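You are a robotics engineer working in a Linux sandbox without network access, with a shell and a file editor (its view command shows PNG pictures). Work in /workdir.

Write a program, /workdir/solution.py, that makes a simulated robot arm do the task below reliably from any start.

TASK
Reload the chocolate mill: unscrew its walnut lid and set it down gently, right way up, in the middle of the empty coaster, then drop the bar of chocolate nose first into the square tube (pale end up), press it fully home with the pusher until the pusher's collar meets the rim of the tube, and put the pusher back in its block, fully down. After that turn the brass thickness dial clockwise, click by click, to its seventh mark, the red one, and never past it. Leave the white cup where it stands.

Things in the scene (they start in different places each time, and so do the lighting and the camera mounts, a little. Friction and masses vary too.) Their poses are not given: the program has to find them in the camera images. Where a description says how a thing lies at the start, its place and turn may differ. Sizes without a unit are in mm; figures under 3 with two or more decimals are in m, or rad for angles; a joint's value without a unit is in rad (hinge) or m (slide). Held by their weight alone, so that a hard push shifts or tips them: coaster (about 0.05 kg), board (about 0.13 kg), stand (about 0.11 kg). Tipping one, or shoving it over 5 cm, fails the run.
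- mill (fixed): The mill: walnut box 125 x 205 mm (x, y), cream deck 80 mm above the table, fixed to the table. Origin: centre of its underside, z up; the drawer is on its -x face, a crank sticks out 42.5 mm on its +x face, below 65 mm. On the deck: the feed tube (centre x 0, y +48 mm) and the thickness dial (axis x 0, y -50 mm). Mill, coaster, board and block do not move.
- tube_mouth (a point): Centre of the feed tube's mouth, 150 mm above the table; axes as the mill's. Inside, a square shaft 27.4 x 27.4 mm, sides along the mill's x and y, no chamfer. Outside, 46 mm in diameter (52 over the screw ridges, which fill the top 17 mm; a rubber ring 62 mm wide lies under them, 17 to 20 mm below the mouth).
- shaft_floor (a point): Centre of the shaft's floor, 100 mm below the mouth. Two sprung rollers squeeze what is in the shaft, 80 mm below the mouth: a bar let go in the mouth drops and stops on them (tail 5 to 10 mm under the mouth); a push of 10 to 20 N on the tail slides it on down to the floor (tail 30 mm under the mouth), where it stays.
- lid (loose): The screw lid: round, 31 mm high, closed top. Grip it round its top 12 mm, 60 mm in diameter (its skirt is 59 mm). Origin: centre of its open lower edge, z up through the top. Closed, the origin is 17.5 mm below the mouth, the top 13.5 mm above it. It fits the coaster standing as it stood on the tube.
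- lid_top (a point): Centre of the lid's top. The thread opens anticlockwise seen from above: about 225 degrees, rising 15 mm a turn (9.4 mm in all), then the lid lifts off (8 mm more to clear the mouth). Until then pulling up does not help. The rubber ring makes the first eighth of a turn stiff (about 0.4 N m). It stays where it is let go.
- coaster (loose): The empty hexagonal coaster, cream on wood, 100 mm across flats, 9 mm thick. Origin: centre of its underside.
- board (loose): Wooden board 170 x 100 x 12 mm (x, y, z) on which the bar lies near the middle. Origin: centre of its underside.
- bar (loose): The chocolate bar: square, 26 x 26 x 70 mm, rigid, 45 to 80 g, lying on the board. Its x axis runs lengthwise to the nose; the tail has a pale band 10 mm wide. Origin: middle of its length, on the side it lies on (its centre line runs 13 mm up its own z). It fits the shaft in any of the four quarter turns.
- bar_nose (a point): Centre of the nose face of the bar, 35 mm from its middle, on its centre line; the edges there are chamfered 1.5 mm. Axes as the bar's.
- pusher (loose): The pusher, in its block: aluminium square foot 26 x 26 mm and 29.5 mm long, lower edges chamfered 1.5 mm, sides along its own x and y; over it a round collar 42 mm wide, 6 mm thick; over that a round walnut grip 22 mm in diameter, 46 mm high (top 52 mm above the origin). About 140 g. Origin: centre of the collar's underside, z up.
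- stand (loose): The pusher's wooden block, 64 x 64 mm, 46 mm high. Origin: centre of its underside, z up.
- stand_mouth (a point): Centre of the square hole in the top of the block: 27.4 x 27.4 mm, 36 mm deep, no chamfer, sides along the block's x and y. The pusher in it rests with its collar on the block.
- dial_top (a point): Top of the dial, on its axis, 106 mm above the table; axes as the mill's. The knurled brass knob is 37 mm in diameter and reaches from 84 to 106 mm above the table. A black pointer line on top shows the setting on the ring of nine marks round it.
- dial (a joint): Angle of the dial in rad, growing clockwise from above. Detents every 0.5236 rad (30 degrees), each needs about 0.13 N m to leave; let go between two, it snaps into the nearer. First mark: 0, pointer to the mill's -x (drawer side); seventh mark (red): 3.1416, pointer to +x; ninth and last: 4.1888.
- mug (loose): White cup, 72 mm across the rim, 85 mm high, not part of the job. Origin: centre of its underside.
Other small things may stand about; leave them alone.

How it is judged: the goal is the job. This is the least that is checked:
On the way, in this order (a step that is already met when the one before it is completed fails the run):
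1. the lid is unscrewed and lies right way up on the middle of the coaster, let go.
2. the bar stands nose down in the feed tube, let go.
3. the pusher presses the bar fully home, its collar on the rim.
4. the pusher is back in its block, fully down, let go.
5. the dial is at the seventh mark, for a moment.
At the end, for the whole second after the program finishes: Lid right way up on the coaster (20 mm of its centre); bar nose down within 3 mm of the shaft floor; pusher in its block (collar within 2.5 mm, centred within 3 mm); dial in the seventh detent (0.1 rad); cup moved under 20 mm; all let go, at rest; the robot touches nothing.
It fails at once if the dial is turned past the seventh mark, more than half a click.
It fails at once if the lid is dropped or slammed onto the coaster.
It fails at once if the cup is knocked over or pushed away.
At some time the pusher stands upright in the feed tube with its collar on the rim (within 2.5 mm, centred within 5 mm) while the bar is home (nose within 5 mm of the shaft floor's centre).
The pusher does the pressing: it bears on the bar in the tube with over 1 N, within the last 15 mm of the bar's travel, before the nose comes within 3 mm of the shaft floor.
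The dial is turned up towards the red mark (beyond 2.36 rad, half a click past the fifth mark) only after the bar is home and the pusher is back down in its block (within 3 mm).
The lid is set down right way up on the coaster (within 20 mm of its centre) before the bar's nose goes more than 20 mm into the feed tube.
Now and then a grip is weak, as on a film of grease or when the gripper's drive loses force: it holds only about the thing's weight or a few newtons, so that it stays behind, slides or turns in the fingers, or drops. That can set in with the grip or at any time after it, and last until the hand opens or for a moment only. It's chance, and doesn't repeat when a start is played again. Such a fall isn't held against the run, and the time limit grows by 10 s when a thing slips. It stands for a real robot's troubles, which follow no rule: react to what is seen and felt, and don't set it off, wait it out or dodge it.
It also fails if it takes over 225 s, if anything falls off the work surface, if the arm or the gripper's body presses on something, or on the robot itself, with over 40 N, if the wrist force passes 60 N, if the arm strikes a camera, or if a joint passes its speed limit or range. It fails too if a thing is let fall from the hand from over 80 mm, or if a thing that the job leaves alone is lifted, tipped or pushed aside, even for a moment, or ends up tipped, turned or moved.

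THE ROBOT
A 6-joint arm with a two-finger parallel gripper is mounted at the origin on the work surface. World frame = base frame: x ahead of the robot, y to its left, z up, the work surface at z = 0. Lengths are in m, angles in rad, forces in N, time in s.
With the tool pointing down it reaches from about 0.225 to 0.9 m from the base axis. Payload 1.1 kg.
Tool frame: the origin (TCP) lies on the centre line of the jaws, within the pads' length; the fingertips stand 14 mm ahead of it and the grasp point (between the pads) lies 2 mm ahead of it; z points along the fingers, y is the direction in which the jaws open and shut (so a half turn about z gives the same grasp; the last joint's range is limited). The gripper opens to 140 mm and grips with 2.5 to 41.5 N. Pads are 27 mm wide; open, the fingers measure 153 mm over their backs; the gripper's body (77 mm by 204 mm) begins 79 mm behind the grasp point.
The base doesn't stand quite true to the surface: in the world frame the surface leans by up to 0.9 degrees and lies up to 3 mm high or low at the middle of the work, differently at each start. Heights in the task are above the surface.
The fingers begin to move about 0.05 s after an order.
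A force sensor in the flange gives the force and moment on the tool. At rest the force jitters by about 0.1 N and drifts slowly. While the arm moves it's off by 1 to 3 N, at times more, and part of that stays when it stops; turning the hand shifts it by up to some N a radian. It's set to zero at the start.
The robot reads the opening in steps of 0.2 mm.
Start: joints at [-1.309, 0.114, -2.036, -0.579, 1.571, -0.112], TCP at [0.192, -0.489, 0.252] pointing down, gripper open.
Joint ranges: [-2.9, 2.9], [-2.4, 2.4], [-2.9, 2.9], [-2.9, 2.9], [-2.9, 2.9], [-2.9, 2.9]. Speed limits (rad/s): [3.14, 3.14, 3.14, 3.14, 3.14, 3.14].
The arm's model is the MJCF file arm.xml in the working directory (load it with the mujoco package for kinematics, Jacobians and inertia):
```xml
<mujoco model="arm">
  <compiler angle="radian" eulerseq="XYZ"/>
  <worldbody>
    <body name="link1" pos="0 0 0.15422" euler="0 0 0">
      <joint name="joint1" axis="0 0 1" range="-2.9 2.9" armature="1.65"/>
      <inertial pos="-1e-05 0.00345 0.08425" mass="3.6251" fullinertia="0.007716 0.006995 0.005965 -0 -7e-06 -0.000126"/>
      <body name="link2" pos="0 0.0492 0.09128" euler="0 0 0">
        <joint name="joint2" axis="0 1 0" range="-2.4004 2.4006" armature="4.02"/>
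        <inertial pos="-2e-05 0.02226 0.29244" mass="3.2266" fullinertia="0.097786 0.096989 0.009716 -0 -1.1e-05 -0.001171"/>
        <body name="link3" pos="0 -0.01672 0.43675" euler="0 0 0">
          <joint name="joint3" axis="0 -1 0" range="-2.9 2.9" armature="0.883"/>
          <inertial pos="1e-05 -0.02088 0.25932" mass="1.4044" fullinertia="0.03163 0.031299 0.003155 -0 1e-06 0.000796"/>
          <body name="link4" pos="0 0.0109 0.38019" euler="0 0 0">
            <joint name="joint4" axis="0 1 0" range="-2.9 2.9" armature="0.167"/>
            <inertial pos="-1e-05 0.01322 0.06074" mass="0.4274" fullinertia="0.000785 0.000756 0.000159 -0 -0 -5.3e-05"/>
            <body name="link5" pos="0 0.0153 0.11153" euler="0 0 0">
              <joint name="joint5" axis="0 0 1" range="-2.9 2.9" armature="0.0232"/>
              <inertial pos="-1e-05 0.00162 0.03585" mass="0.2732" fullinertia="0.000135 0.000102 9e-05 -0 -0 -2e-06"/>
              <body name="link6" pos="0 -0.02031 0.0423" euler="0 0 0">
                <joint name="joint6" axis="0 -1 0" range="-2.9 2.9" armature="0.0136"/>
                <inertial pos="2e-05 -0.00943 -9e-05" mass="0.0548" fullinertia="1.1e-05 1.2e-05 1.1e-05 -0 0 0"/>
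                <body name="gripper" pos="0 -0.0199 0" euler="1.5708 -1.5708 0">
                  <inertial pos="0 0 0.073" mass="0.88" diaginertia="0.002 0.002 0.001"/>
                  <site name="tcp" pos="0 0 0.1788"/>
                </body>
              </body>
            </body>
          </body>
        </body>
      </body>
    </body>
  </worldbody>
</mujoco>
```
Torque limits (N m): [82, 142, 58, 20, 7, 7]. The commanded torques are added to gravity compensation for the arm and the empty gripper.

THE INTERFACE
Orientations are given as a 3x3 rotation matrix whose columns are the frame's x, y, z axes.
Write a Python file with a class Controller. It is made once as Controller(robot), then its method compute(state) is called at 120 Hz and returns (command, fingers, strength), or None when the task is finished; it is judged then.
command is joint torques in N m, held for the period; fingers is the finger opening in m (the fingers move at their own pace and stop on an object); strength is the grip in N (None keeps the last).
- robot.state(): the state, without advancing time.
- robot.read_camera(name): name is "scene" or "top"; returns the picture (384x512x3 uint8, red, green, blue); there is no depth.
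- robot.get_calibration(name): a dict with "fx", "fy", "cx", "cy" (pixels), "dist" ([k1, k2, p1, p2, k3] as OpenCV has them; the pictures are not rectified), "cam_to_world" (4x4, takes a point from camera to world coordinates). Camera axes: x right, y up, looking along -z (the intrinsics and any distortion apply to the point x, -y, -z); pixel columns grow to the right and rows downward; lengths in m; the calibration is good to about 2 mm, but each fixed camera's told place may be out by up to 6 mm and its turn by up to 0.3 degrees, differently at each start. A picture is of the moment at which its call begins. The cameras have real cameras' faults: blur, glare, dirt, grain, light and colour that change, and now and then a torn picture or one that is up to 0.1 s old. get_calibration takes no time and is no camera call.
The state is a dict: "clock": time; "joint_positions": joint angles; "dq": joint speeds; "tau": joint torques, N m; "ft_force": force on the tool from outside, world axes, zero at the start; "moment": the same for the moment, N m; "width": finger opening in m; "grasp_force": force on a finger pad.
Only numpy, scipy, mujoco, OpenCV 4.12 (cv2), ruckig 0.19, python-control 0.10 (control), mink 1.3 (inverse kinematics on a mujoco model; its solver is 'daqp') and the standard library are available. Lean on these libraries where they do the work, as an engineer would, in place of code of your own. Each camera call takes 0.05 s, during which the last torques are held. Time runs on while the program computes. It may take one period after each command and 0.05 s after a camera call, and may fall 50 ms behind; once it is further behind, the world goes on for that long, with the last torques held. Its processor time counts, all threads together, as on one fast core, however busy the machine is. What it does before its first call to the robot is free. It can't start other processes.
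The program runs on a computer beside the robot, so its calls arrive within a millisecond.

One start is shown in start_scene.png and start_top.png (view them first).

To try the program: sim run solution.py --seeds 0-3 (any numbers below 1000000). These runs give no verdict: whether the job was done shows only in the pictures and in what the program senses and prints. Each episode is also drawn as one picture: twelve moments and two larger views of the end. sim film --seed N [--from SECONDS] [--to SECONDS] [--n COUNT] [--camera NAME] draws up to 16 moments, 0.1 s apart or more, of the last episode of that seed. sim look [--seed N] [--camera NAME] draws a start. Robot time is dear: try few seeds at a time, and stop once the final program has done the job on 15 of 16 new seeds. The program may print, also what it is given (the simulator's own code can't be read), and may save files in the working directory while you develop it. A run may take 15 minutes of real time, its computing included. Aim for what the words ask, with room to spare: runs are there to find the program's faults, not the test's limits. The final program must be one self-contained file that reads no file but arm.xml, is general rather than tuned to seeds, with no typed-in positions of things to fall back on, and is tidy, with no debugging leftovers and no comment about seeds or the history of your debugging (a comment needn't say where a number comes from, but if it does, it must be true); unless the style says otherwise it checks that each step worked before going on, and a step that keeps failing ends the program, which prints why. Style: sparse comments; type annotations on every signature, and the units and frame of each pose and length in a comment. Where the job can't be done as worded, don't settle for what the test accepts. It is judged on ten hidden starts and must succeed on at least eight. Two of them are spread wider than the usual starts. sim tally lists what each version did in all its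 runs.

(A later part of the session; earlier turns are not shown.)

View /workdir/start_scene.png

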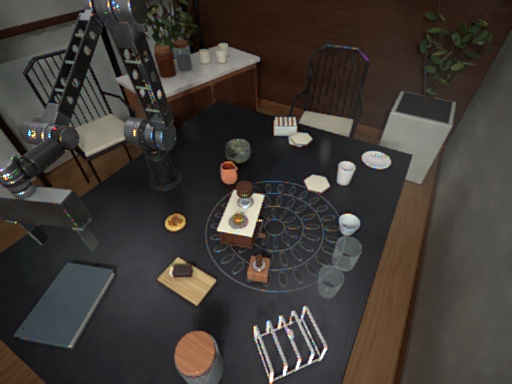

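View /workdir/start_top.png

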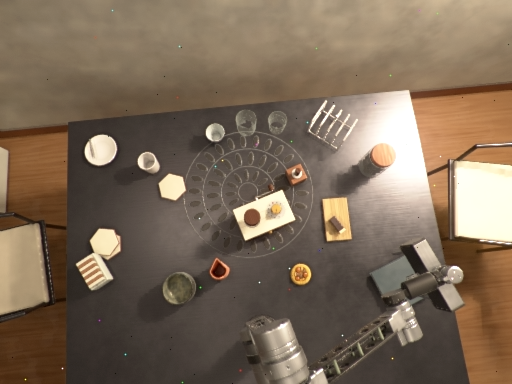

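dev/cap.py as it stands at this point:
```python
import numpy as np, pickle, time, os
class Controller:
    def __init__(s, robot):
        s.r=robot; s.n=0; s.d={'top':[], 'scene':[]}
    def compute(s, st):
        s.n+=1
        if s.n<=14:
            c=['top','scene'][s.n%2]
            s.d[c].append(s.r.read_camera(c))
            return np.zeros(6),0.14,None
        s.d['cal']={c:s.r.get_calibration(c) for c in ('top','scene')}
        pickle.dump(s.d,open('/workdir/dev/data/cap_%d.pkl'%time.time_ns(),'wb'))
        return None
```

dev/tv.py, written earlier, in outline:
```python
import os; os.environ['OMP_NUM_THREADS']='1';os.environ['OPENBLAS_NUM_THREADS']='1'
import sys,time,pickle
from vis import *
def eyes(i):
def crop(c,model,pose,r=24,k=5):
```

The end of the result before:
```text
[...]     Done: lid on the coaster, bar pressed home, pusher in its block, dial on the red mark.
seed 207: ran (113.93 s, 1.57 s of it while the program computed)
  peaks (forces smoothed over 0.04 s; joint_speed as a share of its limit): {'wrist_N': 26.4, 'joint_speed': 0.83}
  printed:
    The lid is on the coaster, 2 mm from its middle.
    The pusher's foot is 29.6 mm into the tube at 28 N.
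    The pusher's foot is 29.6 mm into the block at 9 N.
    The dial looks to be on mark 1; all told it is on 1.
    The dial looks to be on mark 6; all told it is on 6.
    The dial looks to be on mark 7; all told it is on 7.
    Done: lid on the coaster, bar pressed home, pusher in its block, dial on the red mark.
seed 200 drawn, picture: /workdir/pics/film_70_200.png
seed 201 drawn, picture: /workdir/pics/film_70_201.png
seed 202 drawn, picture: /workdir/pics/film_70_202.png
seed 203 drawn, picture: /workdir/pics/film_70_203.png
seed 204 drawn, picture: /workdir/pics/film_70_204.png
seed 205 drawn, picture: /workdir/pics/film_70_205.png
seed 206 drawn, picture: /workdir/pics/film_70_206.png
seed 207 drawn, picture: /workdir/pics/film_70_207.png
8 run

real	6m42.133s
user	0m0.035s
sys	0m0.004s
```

```bash
cd /workdir; sim run solution.py --seeds 208-215; python3 - <<'E'
import cv2,glob,numpy as np
t=[];u=[]
for s in range(200,216):
    im=cv2.imread(sorted(glob.glob(f'/workdir/pics/film_*_{s}.png'))[-1])
    t.append(cv2.putText(cv2.resize(im[790:1020,140:480],None,fx=1.5,fy=1.5,interpolation=cv2.INTER_CUBIC),str(s),(4,20),0,.7,(0,255,255),2))
    u.append(cv2.putText(cv2.resize(im[820:1050,730:1070],None,fx=1.5,fy=1.5,interpolation=cv2.INTER_CUBIC),str(s),(4,20),0,.7,(0,255,255),2))
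for n,v in (('z0',t),('z1',u)): cv2.imwrite(f'/workdir/dev/{n}.png',np.vstack([np.hstack(v[i:i+4]) for i in range(0,16,4)]))
E
```

View /workdir/dev/z0.png

View /workdir/dev/z1.png

```text
seed 208: ran (117.63 s, 2.08 s of it while the program computed)
  peaks (forces smoothed over 0.04 s; joint_speed as a share of its limit): {'wrist_N': 27.33, 'joint_speed': 0.74}
  printed:
    The lid is on the coaster, 0 mm from its middle.
    The pusher's foot is 29.7 mm into the tube at 29 N.
    The pusher's foot is 29.5 mm into the block at 8 N.
    The dial looks to be on mark 4; all told it is on 4.
    The dial looks to be on mark 6; all told it is on 6.
    The dial looks to be on mark 7; all told it is on 7.
    Done: lid on the coaster, bar pressed home, pusher in its block, dial on the red mark.
seed 209: ran (111.19 s, 1.89 s of it while the program computed)
  peaks (forces smoothed over 0.04 s; joint_speed as a share of its limit): {'wrist_N': 27.07, 'joint_speed': 0.74}
  printed:
    The lid is on the coaster, 3 mm from its middle.
    The pusher's foot is 29.6 mm into the tube at 29 N.
    The pusher's foot is 29.5 mm into the block at 9 N.
    The dial looks to be on mark 4; all told it is on 4.
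    The dial looks to be on mark 6; all told it is on 6.
    The dial looks to be on mark 7; all told it is on 7.
    Done: lid on the coaster, bar pressed home, pusher in its block, dial on the red mark.
seed 210: ran (114.59 s, 1.97 s of it while the program computed)
  peaks (forces smoothed over 0.04 s; joint_speed as a share of its limit): {'wrist_N': 26.92, 'joint_speed': 0.83}
  printed:
    The lid is on the coaster, 1 mm from its middle.
    The pusher's foot is 29.6 mm into the tube at 29 N.
    The pusher's foot is 29.5 mm into the block at 9 N.
    The dial looks to be on mark 1; all told it is on 1.
    The dial looks to be on mark 6; all told it is on 6.
    The dial looks to be on mark 7; all told it is on 7.
    Done: lid on the coaster, bar pressed home, pusher in its block, dial on the red mark.
seed 211: ran (116.14 s, 1.62 s of it while the program computed)
  peaks (forces smoothed over 0.04 s; joint_speed as a share of its limit): {'wrist_N': 26.81, 'joint_speed': 0.83}
  printed:
    Poor grip (60 mm, 4 N); opening the fingers.
    The lid is on the coaster, 1 mm from its middle.
    Poor grip (26 mm, 16 N); opening the fingers.
    Poor grip (22 mm, 5 N); opening the fingers.
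    The pusher's foot is 29.7 mm into the tube at 29 N.
    The pusher's foot is 29.6 mm into the block at 9 N.
    The dial looks to be on mark 4; all told it is on 4.
    The dial looks to be on mark 6; all told it is on 6.
    The dial looks to be on mark 7; all told it is on 7.
    Done: lid on the coaster, bar pressed home, pusher in its block, dial on the red mark.
seed 212: ran (113.74 s, 1.69 s of it while the program computed)
  peaks (forces smoothed over 0.04 s; joint_speed as a share of its limit): {'wrist_N': 26.23, 'joint_speed': 0.83}
  printed:
    The lid is on the coaster, 2 mm from its middle.
    Poor grip (22 mm, 10 N); opening the fingers.
    The pusher's foot is 29.7 mm into the tube at 29 N.
    The pusher's foot is 29.5 mm into the block at 9 N.
    The dial looks to be on mark 3; all told it is on 3.
    The dial looks to be on mark 6; all told it is on 6.
    The dial looks to be on mark 7; all told it is on 7.
    Done: lid on the coaster, bar pressed home, pusher in its block, dial on the red mark.
seed 213: ran (111.37 s, 2.69 s of it while the program computed)
  peaks (forces smoothed over 0.04 s; joint_speed as a share of its limit): {'wrist_N': 26.83, 'joint_speed': 0.82}
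  printed:
    The lid is on the coaster, 3 mm from its middle.
    The pusher's foot is 29.7 mm into the tube at 29 N.
    The pusher's foot is 29.5 mm into the block at 9 N.
    The dial looks to be on mark 4; all told it is on 4.
    The dial looks to be on mark 6; all told it is on 6.
    The dial looks to be on mark 7; all told it is on 7.
    Done: lid on the coaster, bar pressed home, pusher in its block, dial on the red mark.
seed 214: ran (161.43 s, 6.85 s of it while the program computed)
  peaks (forces smoothed over 0.04 s; joint_speed as a share of its limit): {'wrist_N': 27.03, 'joint_speed': 0.83}
  printed:
    The lid is on the coaster, 2 mm from its middle.
    Poor grip (50 mm, 0 N); opening the fingers.
    Poor grip (50 mm, 0 N); opening the fingers.
    Poor grip (50 mm, 0 N); opening the fingers.
    Setback in loading the bar: the fingers got no firm hold.
    Poor grip (50 mm, 0 N); opening the fingers.
    Poor grip (50 mm, 0 N); opening the fingers.
    Poor grip (50 mm, 0 N); opening the fingers.
    Setback in loading the bar: the fingers got no firm hold.
    The pusher's foot is 29.8 mm into the tube at 29 N.
    The pusher's foot is 29.6 mm into the block at 8 N.
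    The dial looks to be on mark 2; all told it is on 2.
    The dial looks to be on mark 6; all told it is on 6.
    The dial looks to be on mark 7; all told it is on 7.
    Done: lid on the coaster, bar pressed home, pusher in its block, dial on the red mark.
seed 215: ran (112.27 s, 1.54 s of it while the program computed)
  peaks (forces smoothed over 0.04 s; joint_speed as a share of its limit): {'wrist_N': 27.74, 'joint_speed': 0.83}
  printed:
    The lid is on the coaster, 0 mm from its middle.
    The pusher's foot is 29.5 mm into the tube at 29 N.
    The pusher's foot is 29.4 mm into the block at 8 N.
    The dial looks to be on mark 4; all told it is on 4.
    The dial looks to be on mark 6; all told it is on 6.
    The dial looks to be on mark 7; all told it is on 7.
    Done: lid on the coaster, bar pressed home, pusher in its block, dial on the red mark.
seed 208 drawn, picture: /workdir/pics/film_78_208.png
seed 209 drawn, picture: /workdir/pics/film_78_209.png
seed 210 drawn, picture: /workdir/pics/film_78_210.png
seed 211 drawn, picture: /workdir/pics/film_78_211.png
seed 212 drawn, picture: /workdir/pics/film_78_212.png
seed 213 drawn, picture: /workdir/pics/film_78_213.png
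seed 214 drawn, picture: /workdir/pics/film_78_214.png
seed 215 drawn, picture: /workdir/pics/film_78_215.png
8 run
```

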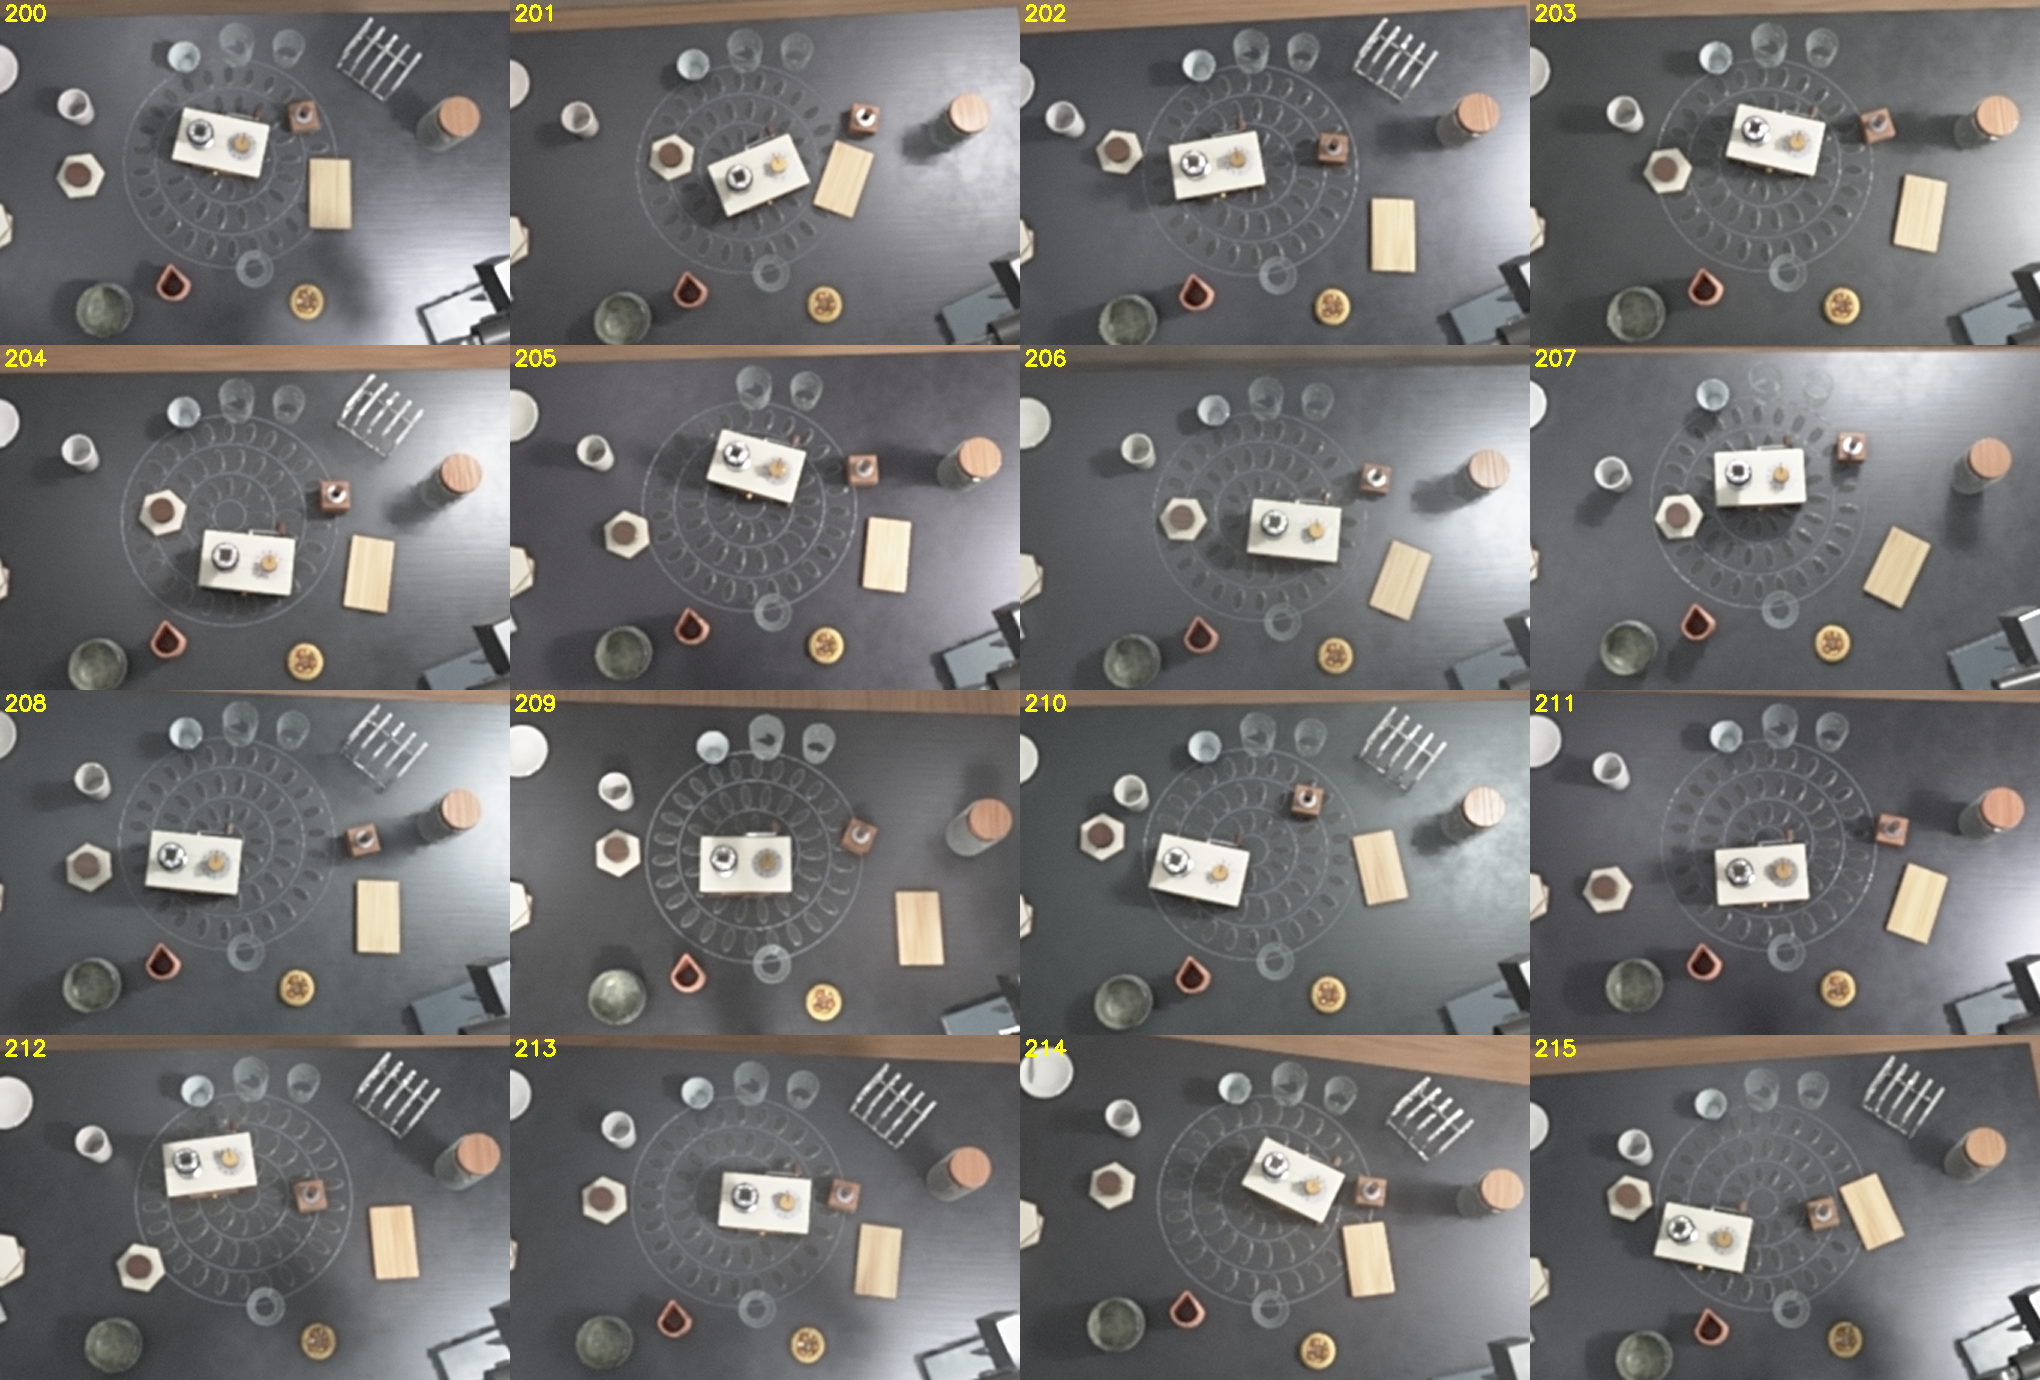

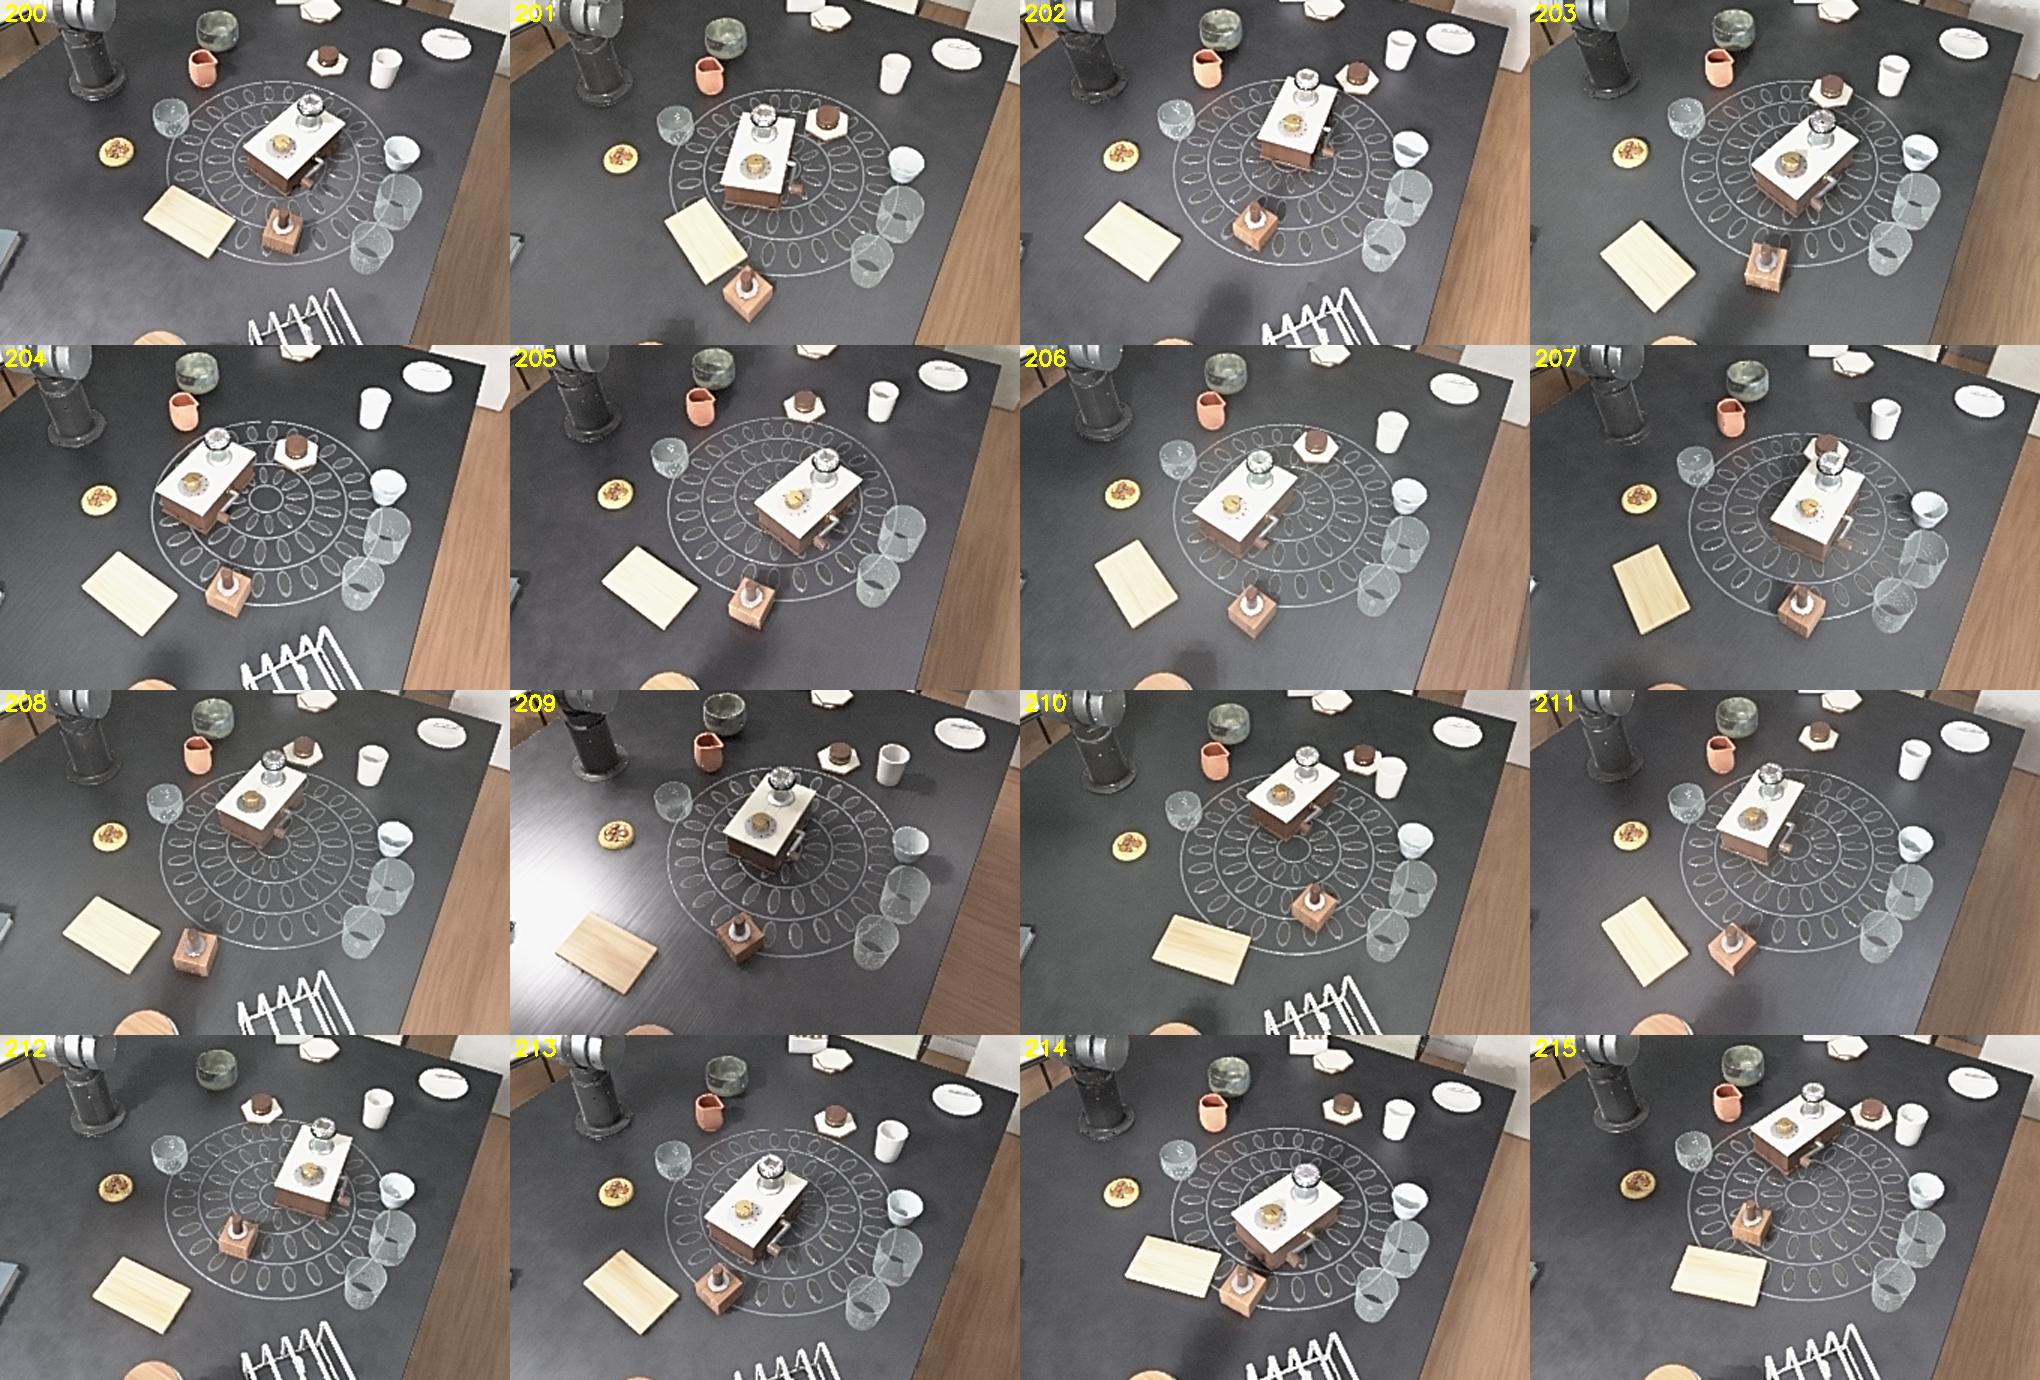

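```bash
cd /workdir; sim film --seed 214 --from 27 --to 102 --n 16; sim run dev/cap.py --seeds 214 | grep -c ran; mv dev/data/cap_* dev/data/s44.pkl; cd dev; cat > t13.py <<'E'
import os; os.chdir('/workdir')
import full as F, numpy as np, pickle, cv2
from tv import crop
np.set_printoptions(precision=3,suppress=True,linewidth=200)
d=pickle.load(open('dev/data/s44.pkl','rb'))
class R: get_calibration=staticmethod(lambda n:d['cal'][n])
j=F.Job(R,F.Arm()); e=j.eyes; j.look=lambda n:iter(())
for c,n in zip(e.cameras,e.NAMES): c.expose(d[n])
list(j.survey()); bar=e.find_bar(j.board); print(bar.p,bar.yaw,j.plan_bar(bar))
gs=e.candidates(F.DARK_PART[0],.012,F.DARK,np.pi,4,j.board.p,.08); print([(g.p,g.yaw) for g in gs])
cv2.imwrite('dev/z0.png',cv2.resize(np.hstack([crop(c,F.BAR,bar,36) for c in e.cameras]+[crop(c,F.BOARD,j.board,36) for c in e.cameras]),None,fx=2,fy=2)[...,::-1])
E
python3 t13.py
```

View /workdir/dev/z0.png

```text
picture: /workdir/pics/part_2_214.png
1
best mill [0.87 0.93] [ 0.591 -0.065  0.   ]
best pusher's block [0.68 0.77] [ 0.599 -0.253  0.   ]
best board [0.69 0.81] [ 0.437 -0.268  0.   ]
best bar [0.64 0.78] [ 0.423 -0.237  0.012]
v1 0.812741
v1 0.05577067
vote 0.8685117
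plan 0.94 [-0.816  0.535 -2.258 -1.063  1.883  1.091] [ 0.184  0.672 -1.418  0.402  0.6    2.581] 0.063 0.349 0.221
[ 0.421 -0.242  0.012] 1.2099269411259188 (array([-0.816,  0.535, -2.258, -1.063,  1.883,  1.091]), array([ 0.184,  0.672, -1.418,  0.402,  0.6  ,  2.581]))
[(array([ 0.414, -0.249,  0.012]), 3.0), (array([ 0.501, -0.201,  0.012]), 2.833333333333333), (array([ 0.426, -0.234,  0.012]), 1.6666666666666665), (array([ 0.459, -0.198,  0.012]), 0.3333333333333333)]
```

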